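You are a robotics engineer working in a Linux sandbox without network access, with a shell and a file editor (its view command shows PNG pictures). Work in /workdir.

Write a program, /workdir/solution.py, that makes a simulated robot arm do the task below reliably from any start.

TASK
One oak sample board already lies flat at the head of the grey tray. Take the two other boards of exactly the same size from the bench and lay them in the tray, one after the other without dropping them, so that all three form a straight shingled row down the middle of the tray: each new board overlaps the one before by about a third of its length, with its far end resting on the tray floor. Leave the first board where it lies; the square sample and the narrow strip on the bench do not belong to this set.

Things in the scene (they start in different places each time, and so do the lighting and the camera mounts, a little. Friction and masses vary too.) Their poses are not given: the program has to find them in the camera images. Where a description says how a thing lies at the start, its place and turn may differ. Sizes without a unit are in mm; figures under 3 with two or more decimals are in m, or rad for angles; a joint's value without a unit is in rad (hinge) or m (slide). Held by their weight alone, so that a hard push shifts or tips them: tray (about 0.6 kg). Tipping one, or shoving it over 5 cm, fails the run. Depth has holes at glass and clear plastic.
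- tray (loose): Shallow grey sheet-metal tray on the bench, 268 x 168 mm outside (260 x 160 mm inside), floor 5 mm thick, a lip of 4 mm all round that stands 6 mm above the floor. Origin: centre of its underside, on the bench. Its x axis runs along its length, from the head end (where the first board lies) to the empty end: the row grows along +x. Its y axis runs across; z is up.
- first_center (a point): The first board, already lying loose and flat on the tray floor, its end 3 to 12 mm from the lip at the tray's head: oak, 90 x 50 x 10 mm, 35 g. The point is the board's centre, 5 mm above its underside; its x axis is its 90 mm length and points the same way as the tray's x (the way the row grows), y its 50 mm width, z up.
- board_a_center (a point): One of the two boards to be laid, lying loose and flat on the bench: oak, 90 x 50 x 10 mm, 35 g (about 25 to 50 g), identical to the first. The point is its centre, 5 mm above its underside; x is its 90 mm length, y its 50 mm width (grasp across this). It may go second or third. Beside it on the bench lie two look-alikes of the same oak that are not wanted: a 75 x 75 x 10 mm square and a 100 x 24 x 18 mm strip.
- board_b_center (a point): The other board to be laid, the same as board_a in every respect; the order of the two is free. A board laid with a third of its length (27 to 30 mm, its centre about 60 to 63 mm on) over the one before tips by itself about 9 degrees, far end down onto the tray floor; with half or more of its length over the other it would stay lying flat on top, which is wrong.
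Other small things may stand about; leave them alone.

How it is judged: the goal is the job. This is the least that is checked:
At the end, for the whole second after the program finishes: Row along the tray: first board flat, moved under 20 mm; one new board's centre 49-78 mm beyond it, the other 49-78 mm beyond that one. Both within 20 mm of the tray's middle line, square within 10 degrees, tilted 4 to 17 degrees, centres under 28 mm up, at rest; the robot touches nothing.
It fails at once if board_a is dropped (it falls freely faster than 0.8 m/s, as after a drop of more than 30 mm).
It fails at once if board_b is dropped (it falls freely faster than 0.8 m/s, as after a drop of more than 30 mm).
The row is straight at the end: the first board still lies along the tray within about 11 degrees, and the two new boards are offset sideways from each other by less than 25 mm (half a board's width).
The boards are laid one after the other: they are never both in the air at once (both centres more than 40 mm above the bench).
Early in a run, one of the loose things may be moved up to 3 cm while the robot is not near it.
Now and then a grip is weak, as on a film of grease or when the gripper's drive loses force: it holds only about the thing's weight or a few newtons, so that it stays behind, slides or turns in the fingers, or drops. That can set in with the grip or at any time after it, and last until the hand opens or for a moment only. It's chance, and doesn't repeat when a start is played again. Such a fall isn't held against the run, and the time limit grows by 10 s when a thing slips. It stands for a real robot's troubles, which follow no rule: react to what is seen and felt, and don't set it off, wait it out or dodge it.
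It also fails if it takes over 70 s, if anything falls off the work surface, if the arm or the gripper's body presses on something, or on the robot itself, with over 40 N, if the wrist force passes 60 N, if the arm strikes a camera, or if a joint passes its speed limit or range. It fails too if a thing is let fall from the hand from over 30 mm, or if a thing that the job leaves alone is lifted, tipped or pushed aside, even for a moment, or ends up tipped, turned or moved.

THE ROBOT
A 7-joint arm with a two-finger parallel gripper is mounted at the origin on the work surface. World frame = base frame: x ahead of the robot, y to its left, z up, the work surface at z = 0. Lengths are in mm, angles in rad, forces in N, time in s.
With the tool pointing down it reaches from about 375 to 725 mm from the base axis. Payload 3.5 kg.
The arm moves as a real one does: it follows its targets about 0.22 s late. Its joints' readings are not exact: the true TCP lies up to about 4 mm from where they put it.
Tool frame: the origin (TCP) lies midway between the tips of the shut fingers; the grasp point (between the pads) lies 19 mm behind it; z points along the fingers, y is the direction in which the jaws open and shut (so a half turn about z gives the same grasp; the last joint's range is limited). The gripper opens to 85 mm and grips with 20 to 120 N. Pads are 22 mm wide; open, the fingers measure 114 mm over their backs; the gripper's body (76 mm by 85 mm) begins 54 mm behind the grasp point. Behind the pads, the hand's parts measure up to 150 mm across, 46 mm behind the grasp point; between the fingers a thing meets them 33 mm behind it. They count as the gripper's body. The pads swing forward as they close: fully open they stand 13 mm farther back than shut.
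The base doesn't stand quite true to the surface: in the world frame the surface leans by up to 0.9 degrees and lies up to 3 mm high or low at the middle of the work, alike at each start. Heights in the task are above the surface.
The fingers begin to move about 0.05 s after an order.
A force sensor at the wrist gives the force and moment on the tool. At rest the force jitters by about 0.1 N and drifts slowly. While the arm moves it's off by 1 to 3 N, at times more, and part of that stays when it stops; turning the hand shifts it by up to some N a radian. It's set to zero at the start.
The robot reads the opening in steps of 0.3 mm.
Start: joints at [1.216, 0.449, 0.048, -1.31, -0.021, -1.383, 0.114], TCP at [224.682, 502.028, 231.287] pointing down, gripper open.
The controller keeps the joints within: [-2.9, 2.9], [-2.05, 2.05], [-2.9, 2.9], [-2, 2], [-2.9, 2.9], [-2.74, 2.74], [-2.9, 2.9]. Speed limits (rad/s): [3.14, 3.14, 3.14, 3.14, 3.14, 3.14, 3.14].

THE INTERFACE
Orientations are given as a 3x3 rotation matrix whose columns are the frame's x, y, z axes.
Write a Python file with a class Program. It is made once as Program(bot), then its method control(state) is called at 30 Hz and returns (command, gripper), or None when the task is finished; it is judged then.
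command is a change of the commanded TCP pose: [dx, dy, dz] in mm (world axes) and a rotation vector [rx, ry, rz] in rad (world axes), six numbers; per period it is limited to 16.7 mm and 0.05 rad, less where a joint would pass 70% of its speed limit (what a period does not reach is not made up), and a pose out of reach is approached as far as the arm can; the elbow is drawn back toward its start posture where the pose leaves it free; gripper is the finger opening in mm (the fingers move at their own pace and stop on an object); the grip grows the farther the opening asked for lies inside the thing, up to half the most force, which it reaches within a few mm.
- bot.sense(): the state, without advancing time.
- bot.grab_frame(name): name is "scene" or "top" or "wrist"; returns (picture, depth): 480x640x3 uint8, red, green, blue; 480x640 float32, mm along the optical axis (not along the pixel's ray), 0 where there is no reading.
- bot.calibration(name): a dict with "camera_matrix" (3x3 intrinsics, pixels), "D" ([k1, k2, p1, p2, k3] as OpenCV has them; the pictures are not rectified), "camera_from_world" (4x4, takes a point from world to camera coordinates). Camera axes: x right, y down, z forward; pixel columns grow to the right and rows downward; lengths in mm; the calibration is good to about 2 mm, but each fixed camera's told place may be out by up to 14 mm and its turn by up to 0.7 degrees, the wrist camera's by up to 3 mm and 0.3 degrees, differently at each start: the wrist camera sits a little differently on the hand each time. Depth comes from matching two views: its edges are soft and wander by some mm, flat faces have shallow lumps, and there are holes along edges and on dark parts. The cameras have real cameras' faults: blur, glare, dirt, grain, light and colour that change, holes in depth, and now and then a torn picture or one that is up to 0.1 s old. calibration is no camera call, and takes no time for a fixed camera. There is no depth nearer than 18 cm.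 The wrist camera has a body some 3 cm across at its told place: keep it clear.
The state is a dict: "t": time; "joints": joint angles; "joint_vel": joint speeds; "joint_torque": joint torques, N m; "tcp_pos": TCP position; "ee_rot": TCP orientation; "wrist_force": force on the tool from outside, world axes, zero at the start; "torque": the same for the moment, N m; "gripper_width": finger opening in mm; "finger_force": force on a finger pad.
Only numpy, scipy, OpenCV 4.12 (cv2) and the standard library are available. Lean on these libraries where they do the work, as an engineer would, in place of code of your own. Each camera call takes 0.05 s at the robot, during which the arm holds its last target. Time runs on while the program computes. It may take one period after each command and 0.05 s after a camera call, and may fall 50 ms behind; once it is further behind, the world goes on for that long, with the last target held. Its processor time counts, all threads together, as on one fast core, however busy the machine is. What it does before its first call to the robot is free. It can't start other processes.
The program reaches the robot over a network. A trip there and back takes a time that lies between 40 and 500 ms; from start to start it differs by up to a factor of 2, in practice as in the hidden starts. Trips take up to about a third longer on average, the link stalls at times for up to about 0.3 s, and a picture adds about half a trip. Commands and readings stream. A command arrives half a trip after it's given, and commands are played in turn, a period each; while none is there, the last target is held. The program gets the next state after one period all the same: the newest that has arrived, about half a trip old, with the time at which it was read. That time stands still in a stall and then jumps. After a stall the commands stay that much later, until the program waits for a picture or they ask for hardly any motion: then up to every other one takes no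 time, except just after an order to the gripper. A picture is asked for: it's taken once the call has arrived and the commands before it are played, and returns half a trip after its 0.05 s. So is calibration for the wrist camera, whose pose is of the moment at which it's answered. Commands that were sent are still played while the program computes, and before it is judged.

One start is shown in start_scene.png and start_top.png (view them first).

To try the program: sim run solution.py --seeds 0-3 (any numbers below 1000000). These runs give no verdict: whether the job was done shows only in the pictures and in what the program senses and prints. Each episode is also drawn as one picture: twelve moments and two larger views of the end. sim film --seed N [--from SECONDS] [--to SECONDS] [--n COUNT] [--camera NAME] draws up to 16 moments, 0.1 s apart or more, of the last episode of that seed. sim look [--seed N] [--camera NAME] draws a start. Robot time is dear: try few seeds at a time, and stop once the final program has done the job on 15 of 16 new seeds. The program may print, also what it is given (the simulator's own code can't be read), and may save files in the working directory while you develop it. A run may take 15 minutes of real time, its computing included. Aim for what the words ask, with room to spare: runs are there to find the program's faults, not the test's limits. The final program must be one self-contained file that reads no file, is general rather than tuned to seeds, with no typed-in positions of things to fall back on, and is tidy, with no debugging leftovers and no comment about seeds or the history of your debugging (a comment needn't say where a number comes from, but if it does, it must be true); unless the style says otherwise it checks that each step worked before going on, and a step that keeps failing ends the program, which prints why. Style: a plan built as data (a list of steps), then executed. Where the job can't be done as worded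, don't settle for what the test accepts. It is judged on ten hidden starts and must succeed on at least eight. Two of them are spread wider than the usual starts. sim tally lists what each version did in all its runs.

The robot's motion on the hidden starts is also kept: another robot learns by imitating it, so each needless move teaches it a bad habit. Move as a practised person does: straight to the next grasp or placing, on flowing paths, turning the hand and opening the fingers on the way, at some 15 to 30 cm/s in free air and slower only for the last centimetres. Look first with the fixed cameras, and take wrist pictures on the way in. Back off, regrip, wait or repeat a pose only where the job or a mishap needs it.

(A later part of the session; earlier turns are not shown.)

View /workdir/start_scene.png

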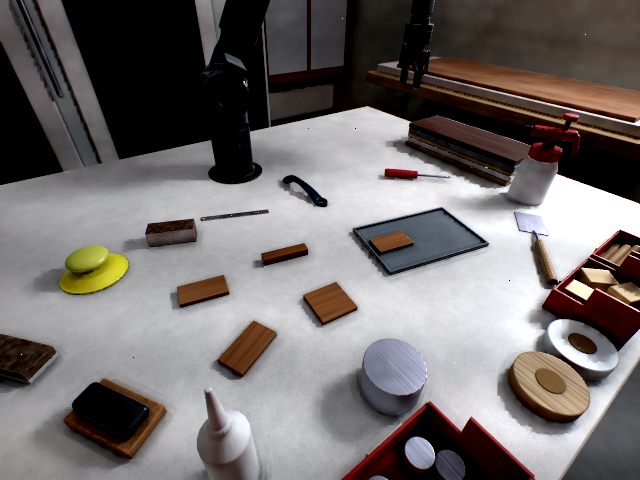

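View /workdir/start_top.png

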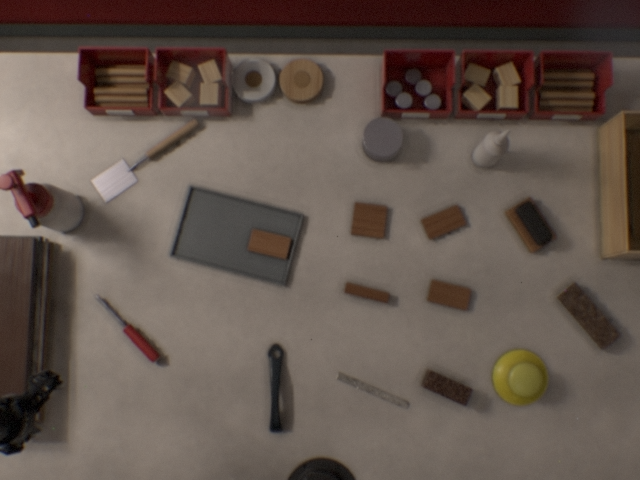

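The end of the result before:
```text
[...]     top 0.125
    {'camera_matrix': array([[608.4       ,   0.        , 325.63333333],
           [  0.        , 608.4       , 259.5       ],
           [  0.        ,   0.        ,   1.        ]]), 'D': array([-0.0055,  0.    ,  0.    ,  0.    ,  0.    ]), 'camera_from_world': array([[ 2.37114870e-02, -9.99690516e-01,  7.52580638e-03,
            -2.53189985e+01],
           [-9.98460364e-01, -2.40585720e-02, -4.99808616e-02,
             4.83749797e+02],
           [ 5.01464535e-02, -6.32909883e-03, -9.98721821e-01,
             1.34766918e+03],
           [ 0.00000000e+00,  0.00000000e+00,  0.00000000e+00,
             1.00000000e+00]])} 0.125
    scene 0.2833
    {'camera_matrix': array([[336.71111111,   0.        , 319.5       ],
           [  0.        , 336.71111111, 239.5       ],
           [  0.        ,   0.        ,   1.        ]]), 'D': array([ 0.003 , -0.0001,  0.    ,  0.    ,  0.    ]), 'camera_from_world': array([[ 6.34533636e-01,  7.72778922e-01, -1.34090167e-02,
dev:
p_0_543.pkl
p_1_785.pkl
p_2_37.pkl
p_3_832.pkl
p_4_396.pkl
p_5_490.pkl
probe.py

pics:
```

```bash
cd /workdir; cat > dev/show.py <<'E'
import pickle,glob,cv2,numpy as np
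fs=sorted(glob.glob('dev/p_*.pkl'))
ds=[pickle.load(open(f,'rb')) for f in fs]
def grid(ims,c):
    return np.vstack([np.hstack(ims[i:i+c]) for i in range(0,len(ims),c)])
cv2.imwrite('dev/tops.png',grid([d['top'][0][...,::-1] for d in ds],3))
cv2.imwrite('dev/scenes.png',grid([d['scene'][0][...,::-1] for d in ds],3))
def height(d,n):
    K=d[n+'_c']['camera_matrix'];T=np.linalg.inv(d[n+'_c']['camera_from_world'])
    u,v=np.meshgrid(np.arange(640),np.arange(480))
    z=d[n][1]
    P=np.stack([(u-K[0,2])/K[0,0]*z,(v-K[1,2])/K[1,1]*z,z],-1)@T[:3,:3].T+T[:3,3]
    im=cv2.applyColorMap(np.clip((P[...,2]+25)*4,0,255).astype(np.uint8),cv2.COLORMAP_TURBO);im[z==0]=0
    return im
cv2.imwrite('dev/h.png',grid([height(ds[0],'top'),height(ds[0],'scene'),height(ds[0],'wrist'),height(ds[1],'top'),height(ds[1],'scene'),ds[0]['wrist'][0][...,::-1]],3))
d=ds[0];T=np.eye(4);T[:3,:3]=d['st']['ee_rot'];T[:3,3]=d['st']['tcp_pos']
print(np.linalg.inv(T)@np.linalg.inv(d['wrist_c']['camera_from_world']))
E
python3 dev/show.py
```

View /workdir/dev/tops.png

View /workdir/dev/h.png

View /workdir/dev/scenes.png

```text
[[ 6.39678423e-04 -9.54048968e-01 -2.99650058e-01  7.73295151e+01]
 [ 9.99999771e-01  5.44283885e-04  4.01818037e-04 -1.30465728e+01]
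 [-2.20259386e-04 -2.99650246e-01  9.54049098e-01 -1.42893987e+02]
 [ 0.00000000e+00  0.00000000e+00  0.00000000e+00  1.00000000e+00]]
```

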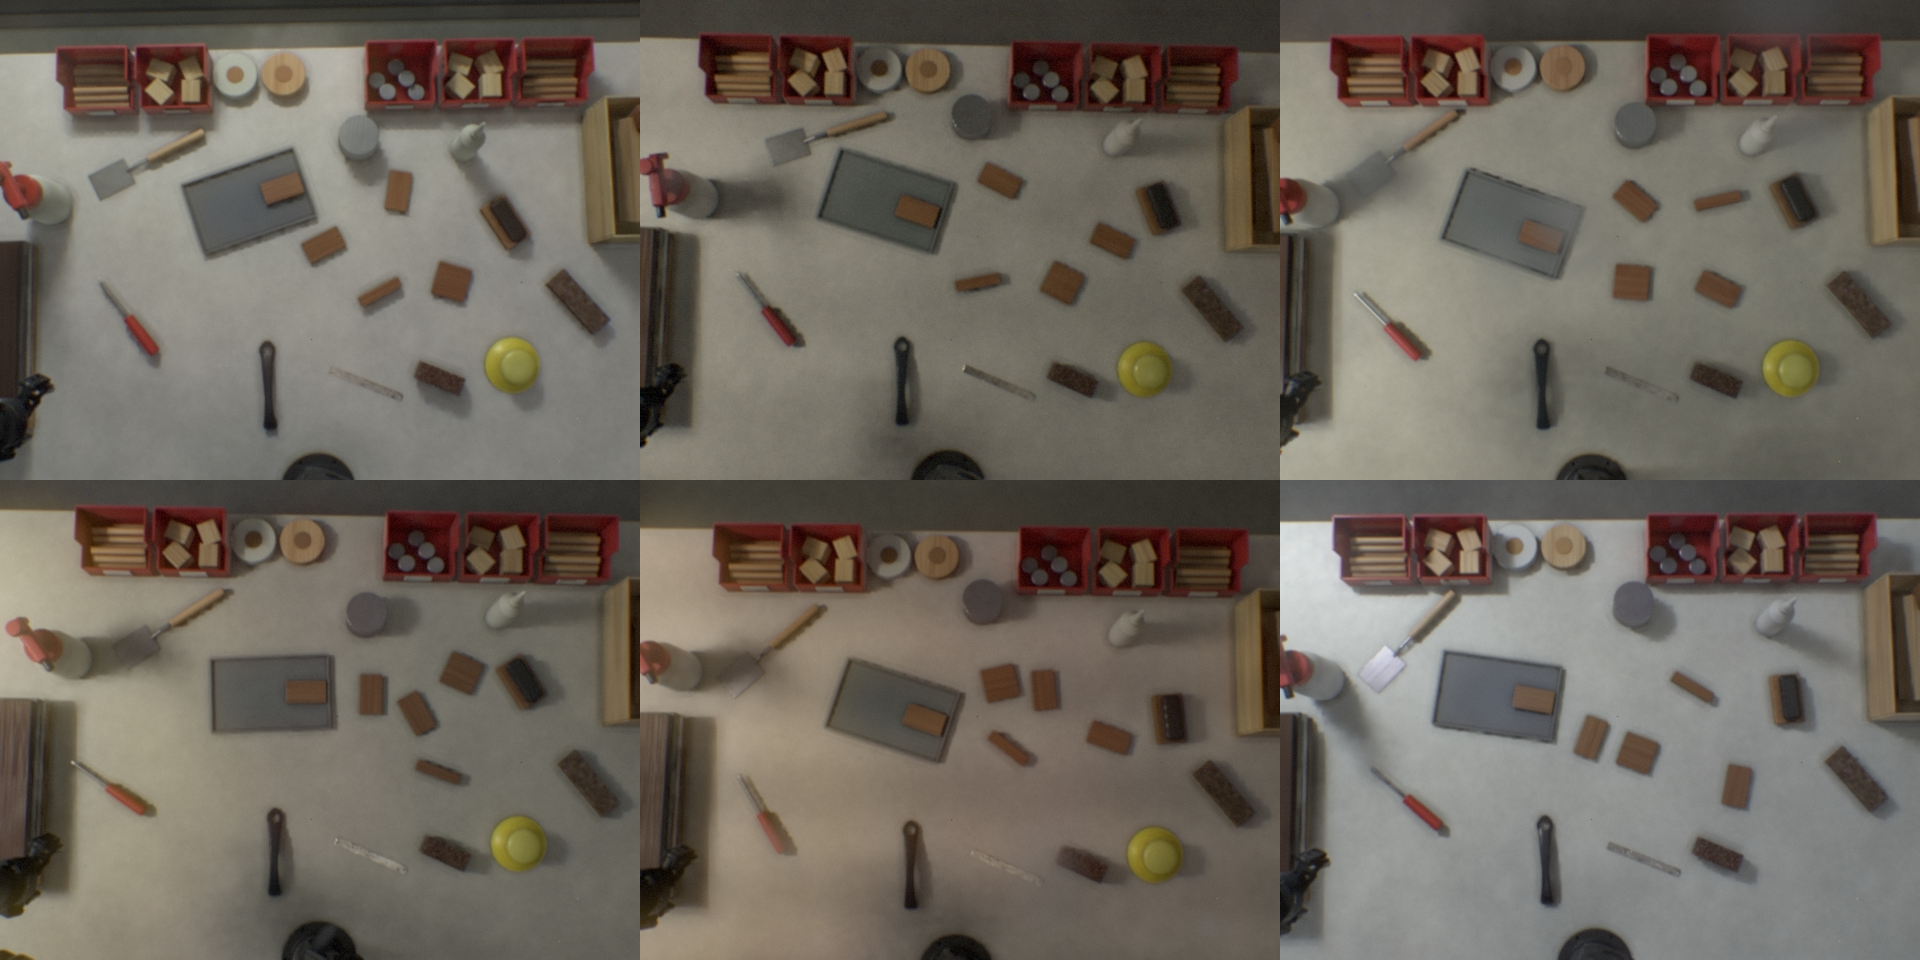

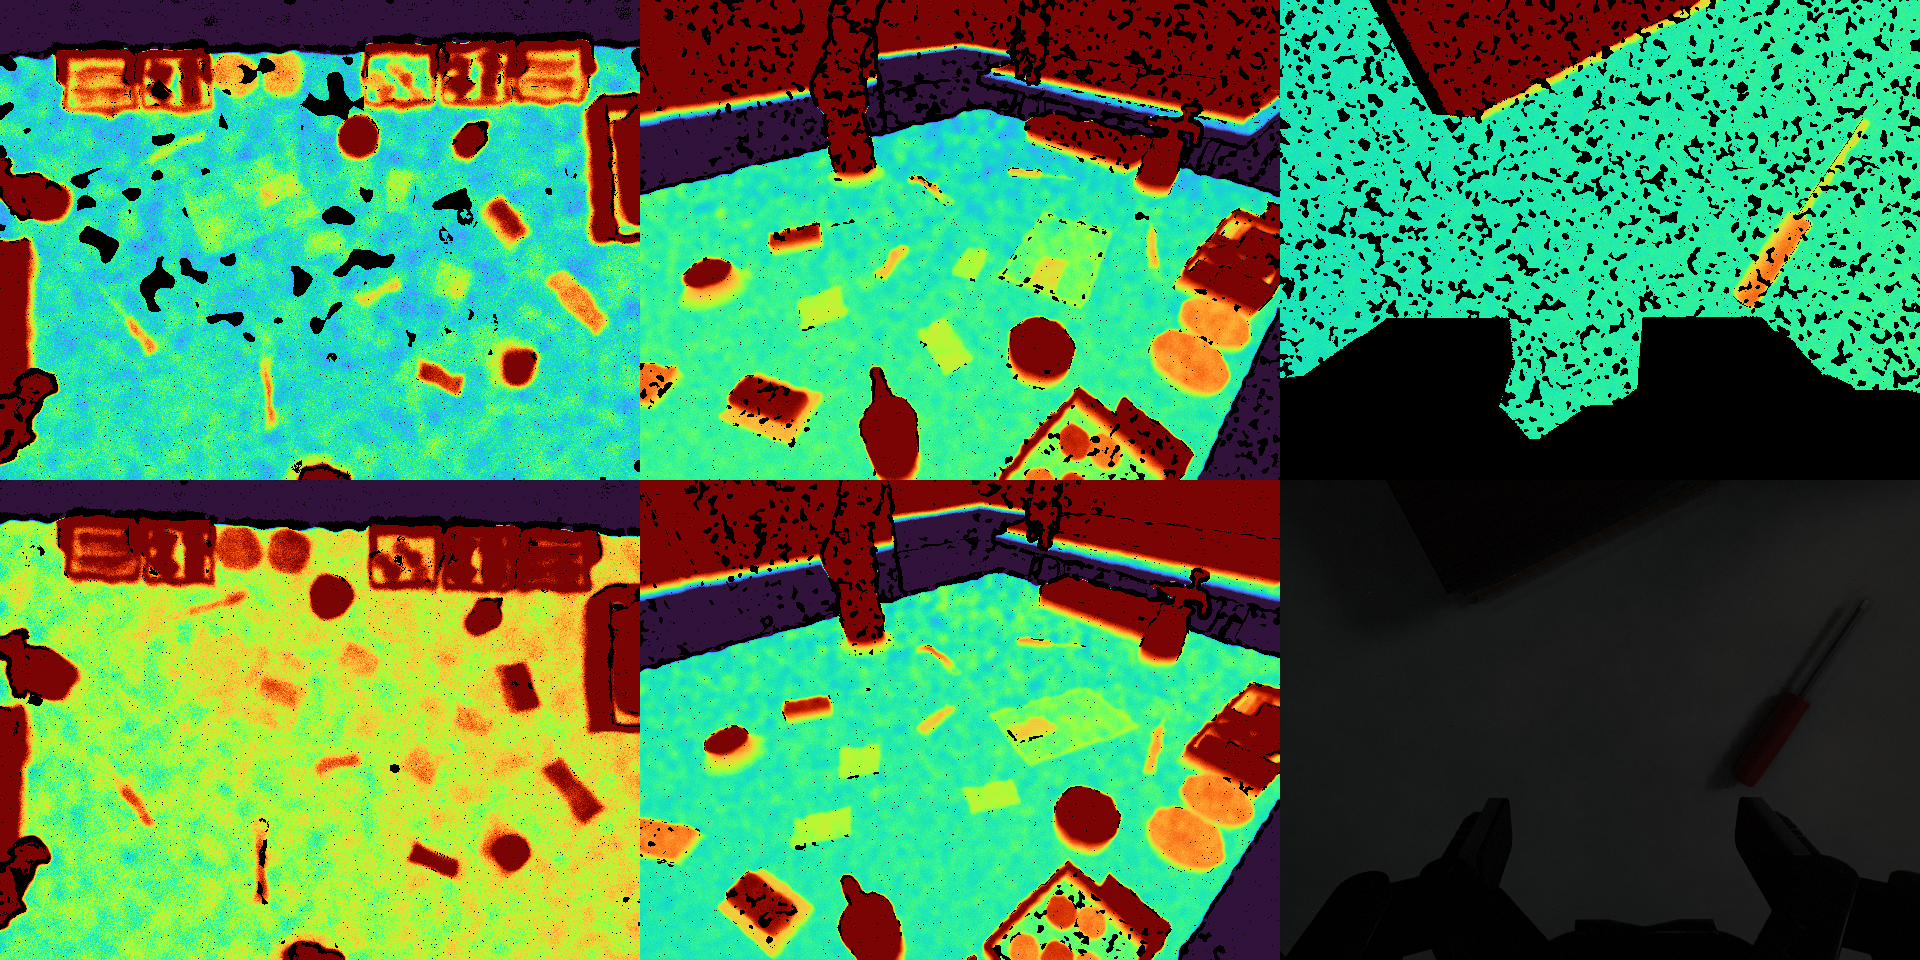

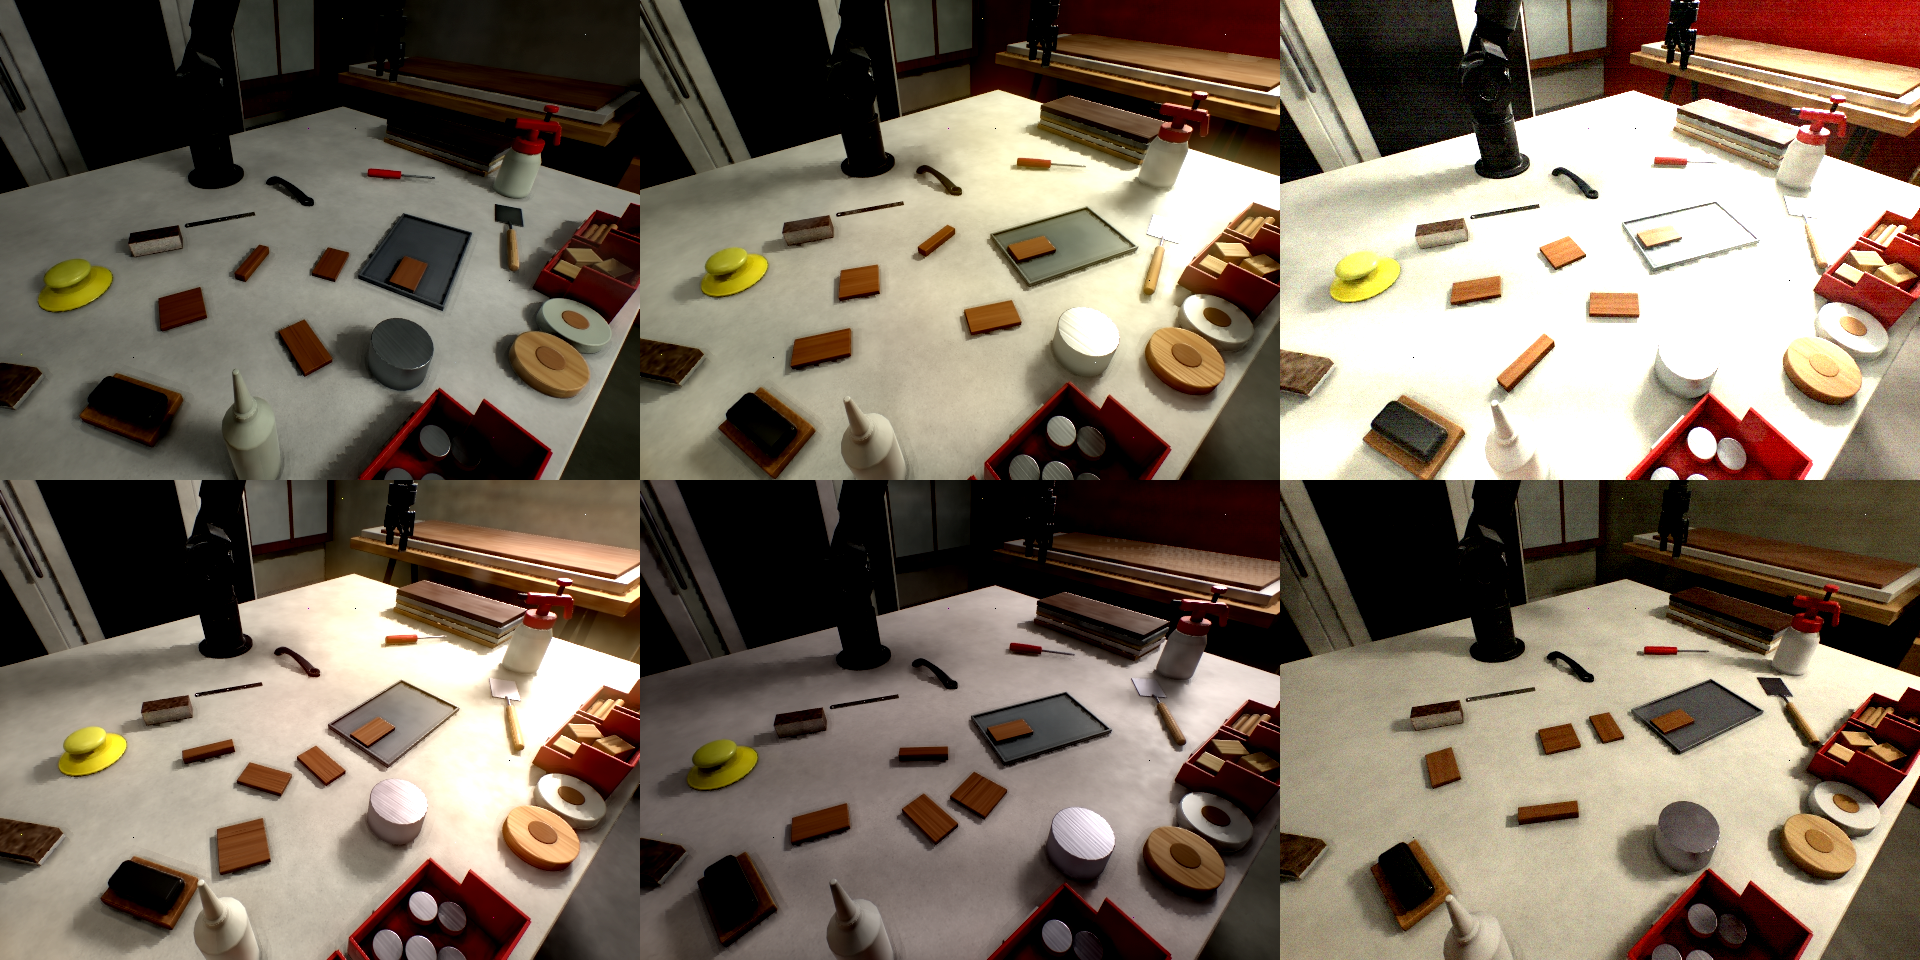

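```bash
cd /workdir; cat >> dev/show.py <<'E'
ims=[]
for d in ds:
    im=d['wrist'][0][...,::-1]; print(im.mean(), np.percentile(im,80)); ims.append(im)
cv2.imwrite('dev/w.png',grid(ims,3))
for d in ds:
  for n in ['wrist','top','scene']:
    K=d[n+'_c']['camera_matrix'];T=np.linalg.inv(d[n+'_c']['camera_from_world'])
    u,v=np.meshgrid(np.arange(640.),np.arange(480.))
    r=cv2.undistortPoints(np.stack([u,v],-1).reshape(-1,1,2),K,d[n+'_c']['D']).reshape(480,640,2)
    z=d[n][1]
    P=(np.dstack([r*z[...,None],z])@T[:3,:3].T+T[:3,3])[z>0]
    m=abs(P[:,2])<20
    for it in range(5):
        A=np.c_[P[:,:2]-[500,0],np.ones(len(P))]
        c=np.linalg.lstsq(A[m],P[m,2],rcond=None)[0];e=P[:,2]-A@c;m=abs(e)<2.5*e[m].std()
    b=(abs(P[:,0]-700)<80)&(abs(P[:,1]+320)<80);cy=(abs(P[:,0]-740)<60)&(abs(P[:,1]+80)<60)
    print(n,c.round(4),e[m].std().round(2),T[:3,3].round(), (np.sort(e[b])[-5:].round(),np.percentile(e[cy],90).round()) if n!='wrist' else np.median(P[m],0))
E
python3 dev/show.py
```

View /workdir/dev/w.png

```text
[[ 6.39678423e-04 -9.54048968e-01 -2.99650058e-01  7.73295151e+01]
 [ 9.99999771e-01  5.44283885e-04  4.01818037e-04 -1.30465728e+01]
 [-2.20259386e-04 -2.99650246e-01  9.54049098e-01 -1.42893987e+02]
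 [ 0.00000000e+00  0.00000000e+00  0.00000000e+00  1.00000000e+00]]
19.87885308159722 28.0
101.61863606770834 131.0
131.36442925347222 170.0
57.632169053819446 78.0
107.81728407118055 146.0
18.375972222222224 27.0
wrist [ 0.002  -0.006   1.2266] 0.79 [244. 578. 373.] [224.94950973 516.21408212  -2.34764456]
top [-1.1000e-03  0.0000e+00 -3.4981e+00] 3.87 [ 385.   -2. 1357.] (array([158., 158., 160., 160., 161.]), np.float64(54.0))
scene [ 0.003  -0.0041 -1.7168] 1.62 [ 925. -398.  463.] (array([196., 196., 197., 197., 198.]), np.float64(55.0))
wrist [ 0.0058 -0.0063  5.0757] 0.78 [244. 578. 373.] [2.20376824e+02 5.15062531e+02 3.22814968e-01]
top [ 7.0000e-03 -7.9000e-03  9.2261e+00] 3.9 [ 404.   11. 1371.] (array([154., 155., 156., 159., 161.]), np.float64(12.0))
scene [ 1.2000e-03  1.1000e-03 -1.1557e+00] 1.63 [ 936. -366.  487.] (array([198., 198., 198., 198., 199.]), np.float64(40.0))
wrist [-6.000e-04 -4.500e-03  8.129e-01] 0.79 [244. 578. 373.] [218.57677584 518.78826949  -1.29302243]
top [-0.002  -0.0082  1.7049] 3.76 [ 413.  -16. 1342.] (array([160., 162., 162., 162., 162.]), np.float64(54.0))
scene [-6.80000e-03 -1.90000e-03  1.60892e+01] 1.55 [ 919. -379.  509.] (array([198., 198., 199., 199., 199.]), np.float64(55.0))
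wrist [ 1.10e-03 -5.60e-03  2.08e+00] 0.78 [244. 578. 373.] [215.64727335 513.86116721  -1.02272401]
top [-9.00000e-04 -1.84000e-02  1.12499e+01] 3.84 [ 416.   -5. 1370.] (array([154., 154., 154., 157., 157.]), np.float64(56.0))
scene [ 4.000e-03 -1.400e-02 -8.099e+00] 1.78 [ 937. -380.  489.] (array([199., 199., 200., 200., 201.]), np.float64(55.0))
wrist [ 0.0019 -0.0064 -1.5407] 0.79 [244. 578. 373.] [225.09063655 519.83661704  -5.31596767]
top [-2.40000e-03 -9.90000e-03 -1.59545e+01] 4.03 [ 388.  -16. 1357.] (array([155., 155., 157., 157., 157.]), np.float64(48.0))
scene [-5.40000e-03 -9.70000e-03  1.01876e+01] 1.5 [ 934. -357.  495.] (array([198., 199., 199., 199., 200.]), np.float64(53.0))
wrist [ 0.0042 -0.0053  0.3984] 0.79 [244. 578. 373.] [221.33527365 521.98262641  -3.4724076 ]
top [ 5.00000e-04 -9.60000e-03 -1.30977e+01] 3.92 [ 400.    7. 1347.] (array([157., 159., 159., 160., 166.]), np.float64(56.0))
scene [-0.004  -0.0151  0.4258] 1.58 [ 929. -386.  491.] (array([200., 201., 201., 201., 201.]), np.float64(55.0))
```

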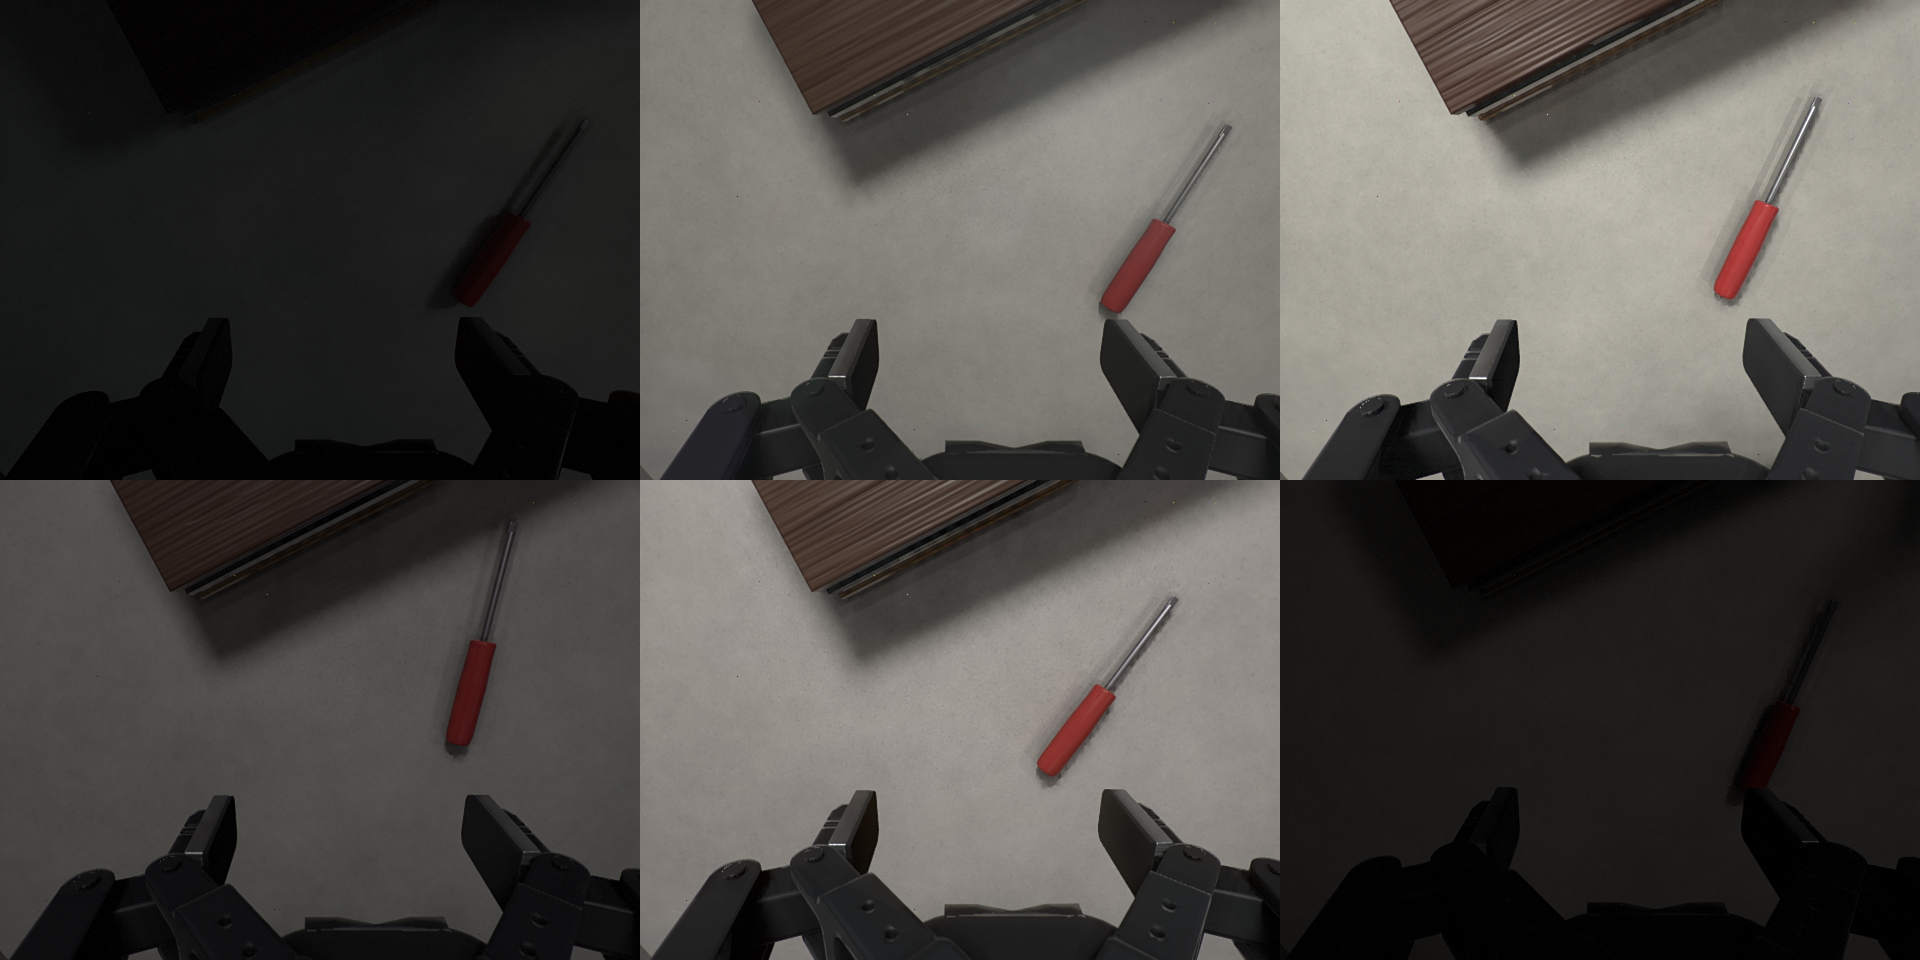

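```bash
cd /workdir; cat > dev/vis0.py <<'E'
import numpy as np, cv2
from scipy import ndimage, optimize
BOARD=np.array([90.,50.,10.]); TRAY=np.array([268.,168.])
def unit(a): return np.array([np.cos(a),np.sin(a)])
class View:
    def __init__(s,rgb,depth,K,D,T):
        s.rgb,s.depth,s.K,s.D,s.T=rgb,depth,K,D,T
    def rays(s,px):
        r=cv2.undistortPoints(np.asarray(px,np.float64).reshape(-1,1,2),s.K,s.D).reshape(-1,2)
        return np.c_[r,np.ones(len(r))]@s.T[:3,:3].T
    def on_plane(s,px,pl):
        r=s.rays(px);o=s.T[:3,3];n=np.array([-pl[0],-pl[1],1])
        return o+r*((pl[2]-o@n)/(r@n))[:,None]
    def project(s,P):
        P=np.asarray(P,float);c=(P-s.T[:3,3])@s.T[:3,:3]
        x=c[...,:2]/c[...,2:];r2=(x*x).sum(-1,keepdims=True)
        return x*(1+r2*(s.D[0]+r2*(s.D[1]+r2*s.D[4])))*[s.K[0,0],s.K[1,1]]+s.K[:2,2]
    def cloud(s,step):
        v,u=np.mgrid[0:480:step,0:640:step].reshape(2,-1);z=s.depth[v,u];m=z>0
        return s.T[:3,3]+s.rays(np.c_[u,v][m])*z[m,None]
def fit_plane(P):
    A=np.c_[P[:,:2],np.ones(len(P))];m=abs(P[:,2]-np.median(P[:,2]))<12
    for it in range(5):
        c=np.linalg.lstsq(A[m],P[m,2],rcond=None)[0];e=P[:,2]-A@c;m=abs(e)<3*np.median(abs(e[m]))*1.1
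    return c
def redness(rgb):
    f=cv2.GaussianBlur(rgb.astype(np.float32),(0,0),0.9)+3
    r=np.log(f[...,0])-0.5*np.log(f[...,1]*f[...,2])
    return r
def top_boards(v,pl):
    r=redness(v.rgb)
    sm=cv2.resize(r,(80,60),interpolation=cv2.INTER_AREA)
    r=r-cv2.resize(ndimage.median_filter(sm,15),(640,480))
    out=[]
    for th in (0.1,0.14,0.19,0.25,0.32):
        m=cv2.morphologyEx((r>th).astype(np.uint8),cv2.MORPH_OPEN,np.ones((3,3),np.uint8))
        for c in cv2.findContours(m,cv2.RETR_EXTERNAL,cv2.CHAIN_APPROX_NONE)[0]:
            if not 500<cv2.contourArea(c)<1600: continue
            P=v.on_plane(c[:,0],pl+[0,0,10])[:,:2].astype(np.float32)
            (x,y),(l,w),a=cv2.minAreaRect(P);a=np.radians(a)
            if l<w:l,w,a=w,l,a+np.pi/2
            fill=cv2.contourArea(P)/(l*w)
            if abs(l-90)<12 and abs(w-50)<9 and fill>0.8 and 300<np.hypot(x,y)<800:
                mm=np.zeros((480,640),np.uint8);cv2.drawContours(mm,[c],0,1,-1);vv,uu=np.nonzero(mm*(v.depth>0))
                Q=v.T[:3,3]+v.rays(np.c_[uu,vv])*v.depth[vv,uu,None]
                h=np.median(Q[:,2]-Q[:,:2]@pl[:2]-pl[2])
                out.append((abs(l-90)+abs(w-50)+50*(1-fill),x,y,a,l,w,fill,th,h,np.median(r[vv,uu]),np.median(v.rgb[vv,uu,0])))
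    res=[]
    for o in sorted(out):
        if all(np.hypot(o[1]-q[1],o[2]-q[2])>30 for q in res):res.append(o)
    return res,r
E
cat > dev/t0.py <<'E'
import pickle,glob,sys,time
sys.path.insert(0,'dev')
from vis0 import *
np.set_printoptions(suppress=True,precision=2,linewidth=150)
ims=[];cr=[]
for f in sorted(glob.glob('dev/p_*.pkl')):
    d=pickle.load(open(f,'rb'));c=d['top_c']
    v=View(*d['top'],c['camera_matrix'],c['D'],np.linalg.inv(c['camera_from_world']))
    t=time.time();P=v.cloud(6);P=P[(abs(P[:,0]-500)<300)&(abs(P[:,1])<500)];pl=fit_plane(P)
    res,r=top_boards(v,pl);print(time.time()-t);print(np.array(res))
    ims.append(np.clip(r*300+60,0,255).astype(np.uint8))
    w=d['wrist'][0][300:400,190:510].astype(float);cr.append(cv2.resize(np.clip(w/np.percentile(w,80)*180,0,255).astype(np.uint8),None,fx=3,fy=3,interpolation=cv2.INTER_NEAREST)[...,::-1])
cv2.imwrite('dev/a.png',np.vstack([np.hstack(ims[:3]),np.hstack(ims[3:])]))
cv2.imwrite('dev/b.png',np.hstack([np.vstack(cr[:3]),np.vstack(cr[3:])]))
E
python3 dev/t0.py
```

View /workdir/dev/a.png

View /workdir/dev/b.png

```text
0.04912424087524414
[[   6.03  527.58   -3.19    2.02   89.99   53.17    0.94    0.14    6.9     0.45  103.  ]
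 [   6.76  646.16 -172.82    2.96   88.91   48.52    0.92    0.25    8.68    0.44  110.  ]
 [   8.55  656.82   87.14    1.88   88.22   51.9     0.9     0.25   12.01    0.38  113.  ]]
0.0465083122253418
[[   4.8   561.08 -357.23    1.14   90.29   49.3     0.92    0.25    7.06    0.51   74.  ]
 [   5.43  693.44 -103.5     1.12   89.72   49.04    0.92    0.25    7.59    0.48   82.  ]
 [   8.72  619.9    79.      1.26   92.12   48.45    0.9     0.32   13.34    0.47   86.  ]]
0.038828372955322266
[[   5.27  637.94  -98.78    0.84   88.92   50.51    0.93    0.25    8.07    0.46   95.  ]
 [   5.33  442.09 -276.26    1.09   90.79   51.15    0.93    0.19   10.15    0.42   89.  ]
 [  12.9   561.68  111.4     1.24   92.09   52.29    0.83    0.1    11.34    0.22  103.  ]]
0.044217586517333984
[[   3.38  587.52 -111.13    0.02   89.64   51.17    0.96    0.14    8.39    0.39   86.  ]
 [   4.93  589.88   32.64    1.59   89.3    47.09    0.97    0.19   11.97    0.36   90.  ]
 [   5.39  547.25 -214.12    0.54   89.48   51.12    0.93    0.19    6.35    0.4    79.  ]]
0.044112443923950195
[[   5.29  509.48 -330.92    1.23   90.17   48.87    0.92    0.25    9.6     0.44   82.5 ]
 [   7.04  616.17 -185.72    0.09   87.58   50.61    0.92    0.25    8.13    0.44   82.  ]
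 [   8.07  547.14   80.68    1.25   91.93   48.69    0.9     0.25   13.88    0.36   92.  ]]
0.04453444480895996
[[   5.97  499.21    3.61    2.77   88.4    49.71    0.92    0.19    7.95    0.37  102.  ]
 [   6.17  585.8   129.09    1.38   90.55   50.94    0.91    0.19   13.67    0.32  107.  ]
 [   6.57  384.48 -317.24    2.93   88.98   51.8     0.92    0.19    9.74    0.39   92.  ]]
```

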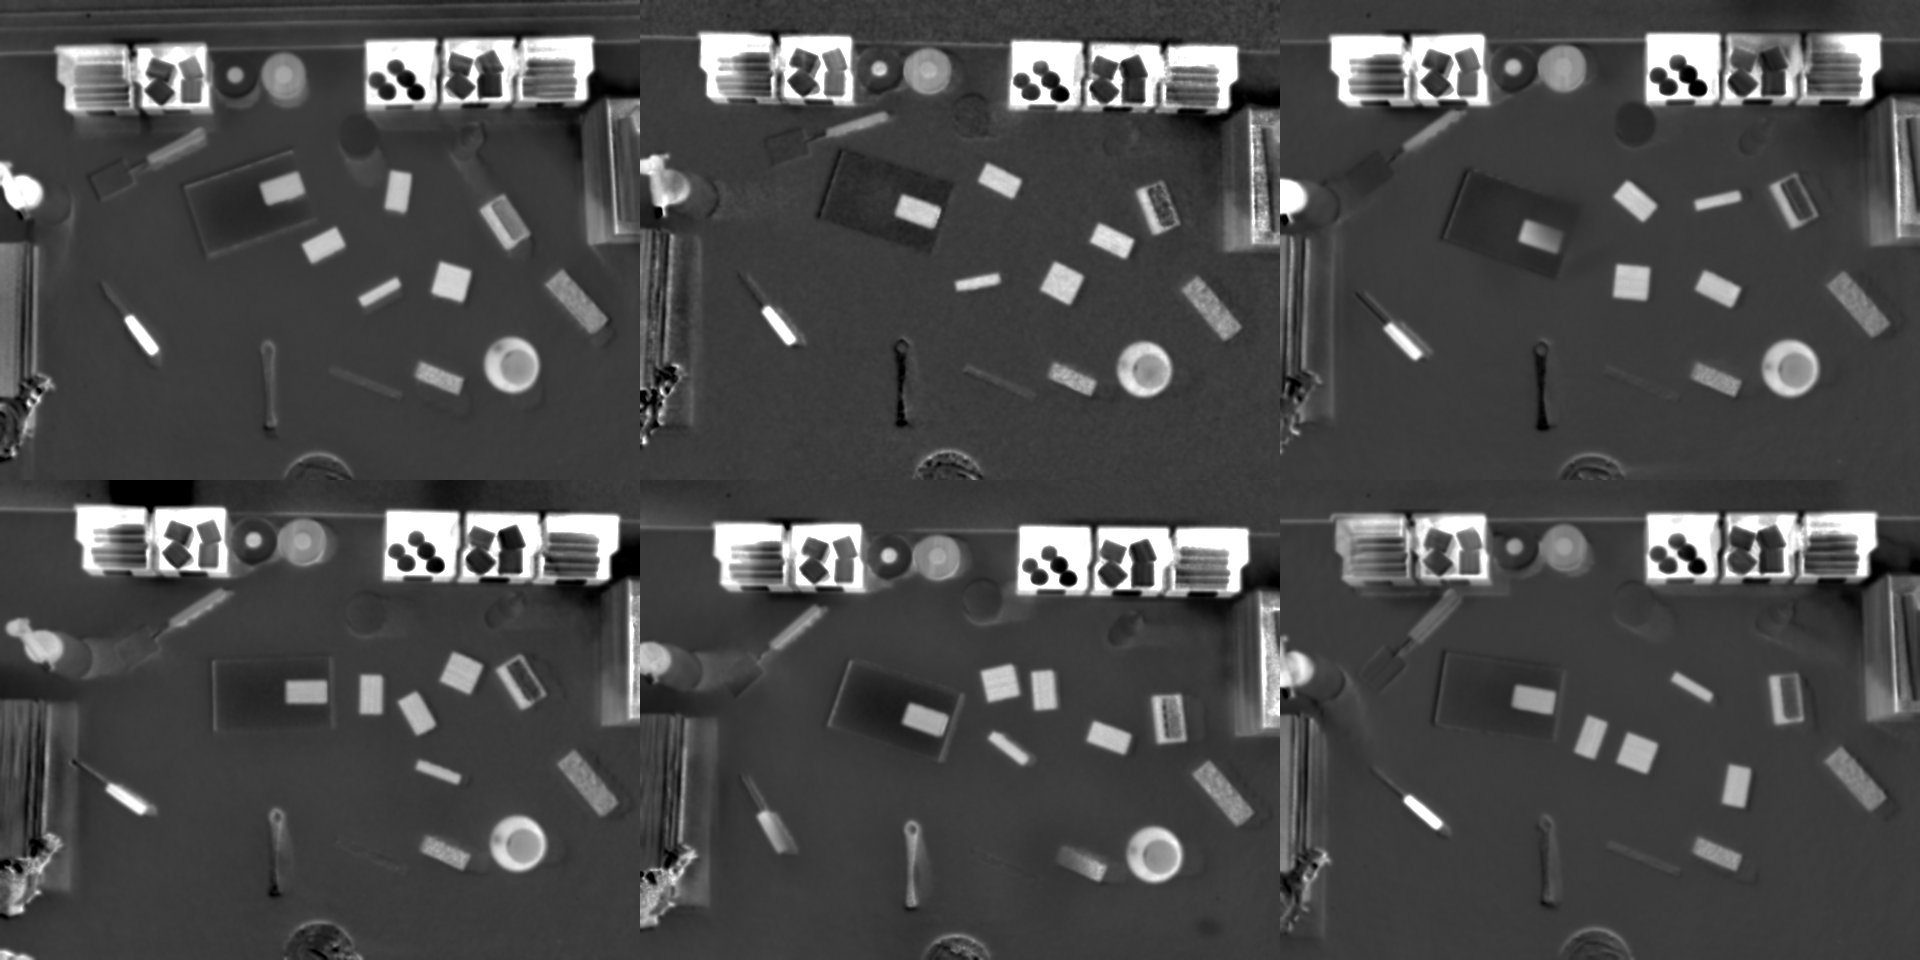

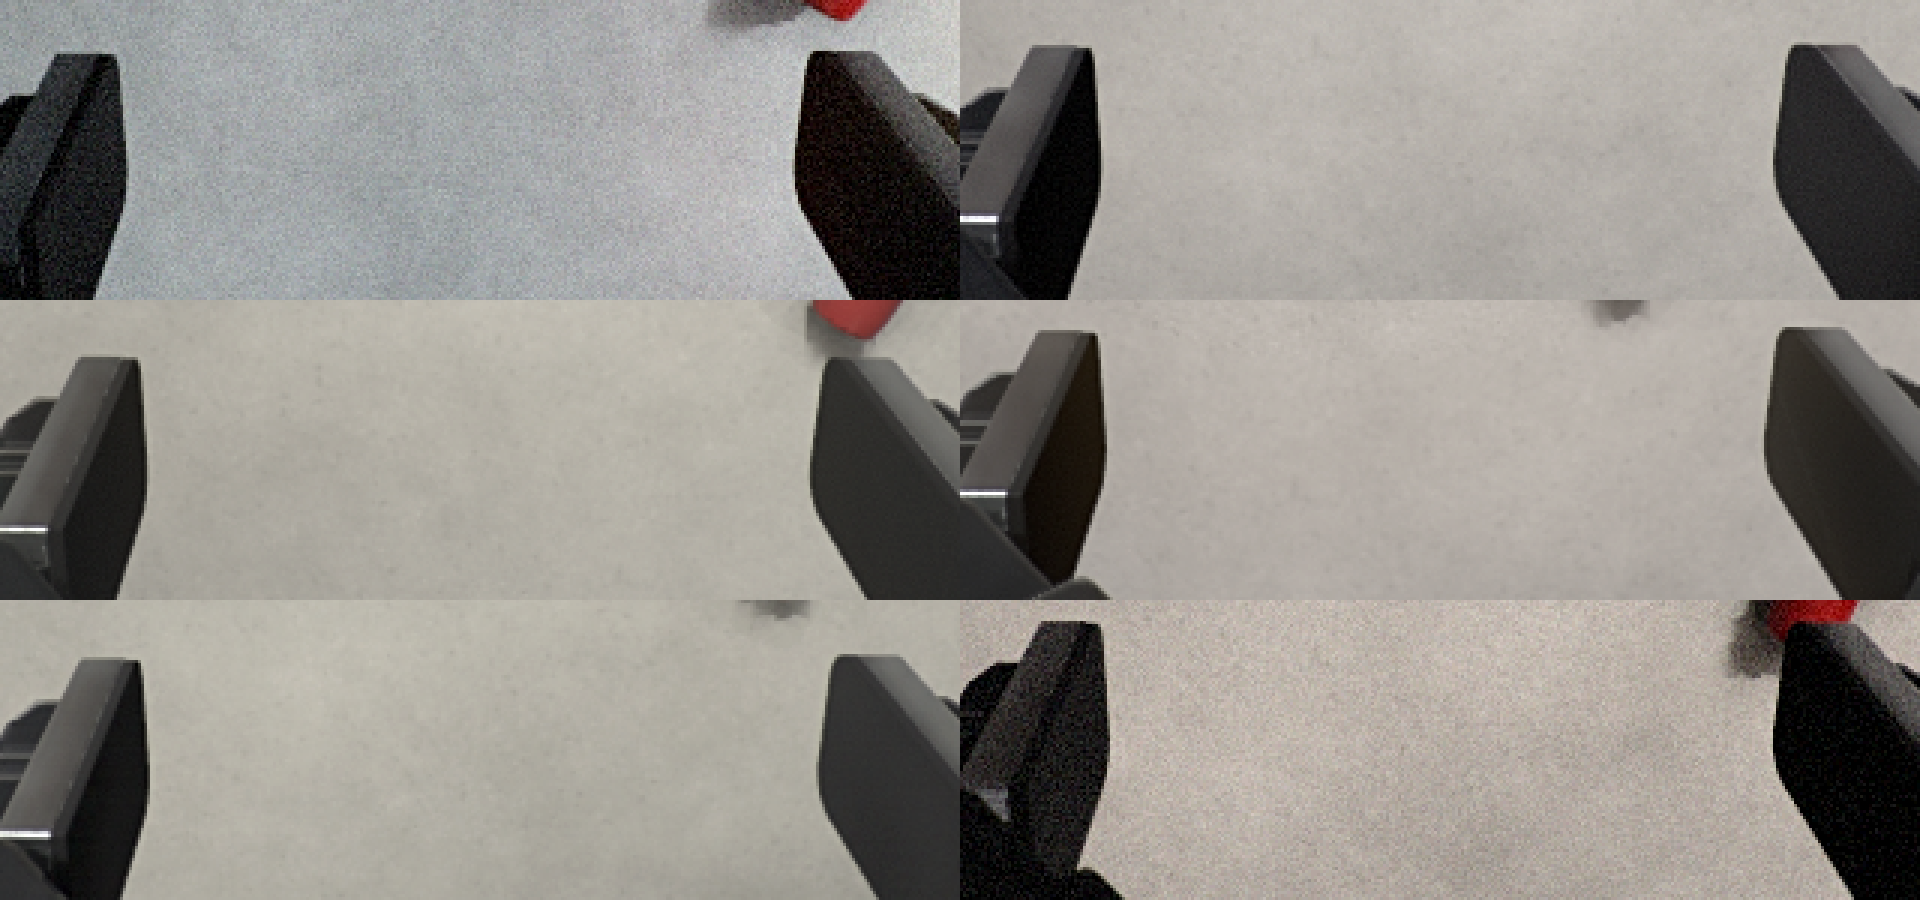

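```bash
cd /workdir; cat > dev/t1.py <<'E'
import pickle,glob,sys,time
sys.path.insert(0,'dev')
from vis0 import *
np.set_printoptions(suppress=True,precision=2,linewidth=150)
def peak(p):
    i=int(np.clip(np.argmax(p),1,len(p)-2));a,b,c=p[i-1:i+2];return i+0.5*(a-c)/(a-2*b+c)
for f in sorted(glob.glob('dev/p_*.pkl')):
    d=pickle.load(open(f,'rb'));c=d['wrist_c']
    T=np.eye(4);T[:3,:3]=d['st']['ee_rot'];T[:3,3]=d['st']['tcp_pos']
    X=np.linalg.inv(T)@np.linalg.inv(c['camera_from_world'])
    v=View(*d['wrist'],c['camera_matrix'],c['D'],X)
    g=v.rgb.astype(float).mean(2)
    gx=ndimage.gaussian_filter(g,1,order=(0,1));gy=ndimage.gaussian_filter(g,1,order=(1,0))
    px=[]
    for s in(-1,1):
        p=v.project([[11,s*42.7,-13],[-11,s*42.7,-13]])
        u0,v0=p[0].round().astype(int)
        rows=np.arange(v0+14,v0+32)
        us=[u0-20+peak(-s*gx[r,u0-20:u0+20]) for r in rows]
        k=np.polyfit(rows,us,1);u=int(np.mean(us))
        cols=np.arange(u+s*7-3,u+s*7+4)+s*3
        top=v0-15+peak(-gy[v0-15:v0+15,cols].mean(1))
        px.append([np.polyval(k,top+22),top])
    px=np.array(px)
    P=View(*d['wrist'],c['camera_matrix'],c['D'],T@X).cloud(4);pl=fit_plane(P)
    print(px.ravel(),px[1,0]-px[0,0],d['st']['gripper_width'],pl@[223,502,1],pl*100)
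print(v.project([[11,42.7,-13],[11,-42.7,-13],[0,42.7,-13],[0,-42.7,-13]]))
E
python3 dev/t1.py
cat > dev/exp1.py <<'E'
E
python3 - <<'E'
src=open('/workdir/dev/vis0.py').read()+'''
import pickle
from scipy.spatial.transform import Rotation as Ro
def down(a): return np.array([[np.cos(a),np.sin(a),0],[np.sin(a),-np.cos(a),0],[0,0,-1.]])
class Program:
    def __init__(s,bot):
        s.bot=bot;s.g=s.run();s.log=[];s.pics=[];s.grip=85;s.tag=''
    def control(s,st):
        s.st=st
        try:
            c=next(s.g);s.log.append((s.tag,st,s.p.copy(),s.grip));return c,s.grip
        except StopIteration:
            pickle.dump((s.log,s.pics),open('/workdir/dev/e1_%d.pkl'%s.id,'wb'));return None
    def pic(s,n='wrist'):
        a=s.bot.sense();f=s.bot.grab_frame(n);b=s.bot.sense();c=s.bot.calibration(n)
        s.pics.append((s.tag,f,c,a,b,s.bot.sense()))
        return View(*f,c['camera_matrix'],c['D'],np.linalg.inv(c['camera_from_world']))
    def hold(s,n):
        for i in range(n): yield np.zeros(6)
    def move(s,p,R,T):
        p0=s.p.copy();r=Ro.from_matrix(R@s.R.T).as_rotvec();n=int(T*30);l=0
        for i in range(1,n+1):
            u=i/n;u=u*u*(3-2*u);d=(p-p0)*(u-l);s.p=s.p+d
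            yield np.r_[d,r*(u-l)];l=u
        s.R=R
    def touch(s):
        yield from s.hold(12);f0=s.st['wrist_force'][2]
        for i in range(200):
            if s.st['wrist_force'][2]-f0>4:break
            s.p[2]-=0.12;yield np.array([0,0,-.12,0,0,0])
        yield from s.hold(15)
    def run(s):
        s.p=s.st['tcp_pos'].copy();s.R=s.st['ee_rot'].copy()
        v=s.pic('top');s.id=int(v.rgb.sum())%1000;s.pic()
        P=v.cloud(6);P=P[(abs(P[:,0]-500)<300)&(abs(P[:,1])<500)];pl=fit_plane(P)
        res=sorted(top_boards(v,pl)[0],key=lambda o:-o[2]);first=res[0];fa=first[3]%np.pi
        for k,b in enumerate(res[1:3]):
            a=b[3]%np.pi
            if a>2.6:a-=np.pi
            s.tag='go';s.grip=85
            yield from s.move(np.r_[np.array(b[1:3])-25*unit(a),85],down(a),3.5 if k==0 else 2);s.tag='moving';s.pic()
            yield from s.hold(15);s.tag='look';v=s.pic()
            pl=fit_plane(v.cloud(4));m=(redness(v.rgb)>np.median(redness(v.rgb))+.25).astype(np.uint8);best=None
            for c in cv2.findContours(m,cv2.RETR_EXTERNAL,cv2.CHAIN_APPROX_NONE)[0]:
                if cv2.contourArea(c)<5000:continue
                (x,y),(l,w),aa=cv2.minAreaRect(v.on_plane(c[:,0],pl+[0,0,10])[:,:2].astype(np.float32))
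                print(x,y,l,w,aa)
                if np.hypot(x-b[1],y-b[2])<45:best=np.array([x,y]);aa=np.radians(aa)+(l<w)*np.pi/2;a+=(aa-a+np.pi/2)%np.pi-np.pi/2
            z=pl@np.r_[best,1];print('bench',z,pl,b[1:4],best,a)
            s.grip=62;s.tag='down'
            yield from s.move(np.r_[best,z+4],down(a),1.2)
            s.tag='touch';yield from s.touch();print(s.st['tcp_pos'],s.p,s.st['gripper_width']);s.pic()
            s.tag='up';yield from s.move(np.r_[best,s.st['tcp_pos'][2]+5],down(a),.4);yield from s.hold(9);zg=s.p[2]-z
            s.tag='close';s.grip=40;yield from s.hold(24);s.pic()
            s.tag='lift';yield from s.move(np.r_[best,85],down(a),.8)
            ya=fa if k==0 else fa-np.pi
            c=np.array(first[1:3])+61.5*k*unit(fa)
            if k==1: yield from s.move(np.r_[(best+c)/2,85],down((a+ya)/2),1.6)
            s.tag='carry';yield from s.move(np.r_[c-65*unit(ya),85],down(ya),2);yield from s.hold(15);s.tag='row';v=s.pic()
            pl=fit_plane(v.cloud(4));print(pl@np.r_[c,1])
            R=Ro.from_rotvec(np.r_[unit(fa+np.pi/2),0]*np.radians(9.4)).as_matrix()@down(ya)
            c=c+61.5*unit(fa)
            s.tag='place';yield from s.move(np.r_[c,50],R,1.2);yield from s.move(np.r_[c,z+zg+12.3+6],R,.8)
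            s.tag='touch2';yield from s.touch();print(s.st['tcp_pos'],zg);s.pic()
            s.tag='open';s.grip=62;yield from s.hold(15)
            s.tag='rise';yield from s.move(np.r_[c-25*unit(ya),85],down(ya),1);yield from s.hold(15);s.pic()
'''
open('/workdir/dev/exp1.py','w').write(src)
E
sim run dev/exp1.py --seeds 2-2; sim run dev/exp1.py --seeds 5-5; ls pics
```

```text
[230.56 317.4  456.03 316.58] 225.4731227645519 85.36500000000001 -2.3237849137336526 [ 0.2  -0.59 18.62]
[237.6  318.49 461.38 319.17] 223.78221023780128 85.36500000000001 0.29310081539579946 [  0.58  -0.63 218.01]
[238.2  319.06 464.04 317.97] 225.84126538545974 85.36500000000001 -1.2796287170485292 [ -0.05  -0.44 104.68]
[235.42 314.88 462.72 314.46] 227.29991790742298 85.36500000000001 -1.0099322649811922 [  0.11  -0.55 149.84]
[237.04 309.83 459.36 308.78] 222.31379304364583 85.36500000000001 -5.288113578378964 [   0.18   -0.65 -245.97]
[238.26 306.69 462.46 307.15] 224.2070760366296 85.36500000000001 -3.440175763669938 [   0.42   -0.54 -165.16]
[[464.13 309.56]
 [234.75 309.72]
 [460.67 335.55]
 [236.61 335.78]]
seed 2: ran (53.17 s, 0.12 s of it while the program computed)
  peaks (forces smoothed over 0.04 s; joint_speed as a share of its limit): {'wrist_N': 14.38, 'joint_speed': 0.53}
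  printed:
    693.7650756835938 -80.29084014892578 88.00818634033203 48.38093948364258 64.73074340820312
    598.7636108398438 46.62138366699219 34.81532669067383 49.369651794433594 64.55148315429688
    bench 3.8207068843922887 [ 0.00597387 -0.01188963 -1.27838382] (693.4381103515625, -103.49574279785156, np.float64(1.119602243333127)) [693.76507568 -80.29084015] 1.1297645997367605
    [695.24684582 -80.11452768  -2.39526515] [693.76507568 -80.29084015  -5.49929312] 62.05500000000001
    5.0447239071613215
    [640.0964329  137.70663784  12.31343383] -1.215972032242877
    623.341064453125 -451.64398193359375 111.27333068847656 41.17170333862305 20.300376892089844
    552.84228515625 -364.2215270996094 88.02519226074219 48.863643646240234 65.49215698242188
    457.0792541503906 -254.15016174316406 73.28301239013672 76.15851593017578 64.33055114746094
    bench 7.562091665121814 [ 0.00747376 -0.01439894 -1.81411879] (561.0762329101562, -357.2261962890625, np.float64(1.1350654887285085)) [ 552.84228516 -364.2215271 ] 1.1430537735762558
    [ 5.54337087e+02 -3.64021816e+02  3.75249883e-01] [ 552.84228516 -364.2215271    -3.19790833] 62.05500000000001
    2.763093388837607
    [659.04773313 196.5570381   12.50851046] -2.1868417820294876
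seed 2 drawn, picture: /workdir/pics/film_7_2.png
1 run
seed 5: ran (53.34 s, 0.07 s of it while the program computed)
  peaks (forces smoothed over 0.04 s; joint_speed as a share of its limit): {'wrist_N': 32.25, 'joint_speed': 0.38}
  printed:
    471.58551025390625 -98.15243530273438 77.79508972167969 74.17882537841797 69.31073760986328
    506.192138671875 2.84478759765625 49.53275680541992 88.76777648925781 69.97183227539062
    588.9563598632812 129.86376953125 90.86329650878906 50.5987663269043 80.00850677490234
    bench 2.2655457314541527 [ 1.07869527e-02 -2.94055808e-03 -3.18635969e+00] (499.2132263183594, 3.6149749755859375, np.float64(2.765134859798917)) [506.19213867   2.8447876 ] -0.3495574699360944
    [507.62772707   3.07466049  -4.06988061] [506.19213867   2.8447876   -6.93445427] 62.05500000000001
    1.1209730187290985
    [599.24151812 189.66741299   4.36215963] -1.3354263405929254
    412.7904968261719 -335.06353759765625 49.81464385986328 89.55899810791016 78.82454681396484
    bench 5.035215948097471 [ 0.00476832 -0.0152471  -2.04184766] (384.4840087890625, -317.244873046875, np.float64(2.92866440232247)) [ 412.79049683 -335.0635376 ] -0.19504845349880373
    [ 414.35953019 -335.01102503   -0.45392397] [ 412.79049683 -335.0635376    -3.92478405] 62.05500000000001
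    0.5377634097651796
    [611.38226892 249.708973    11.4552623 ] -0.4891399155560432
seed 5 drawn, picture: /workdir/pics/film_8_5.png
1 run
film_7_2.png
film_8_5.png
```

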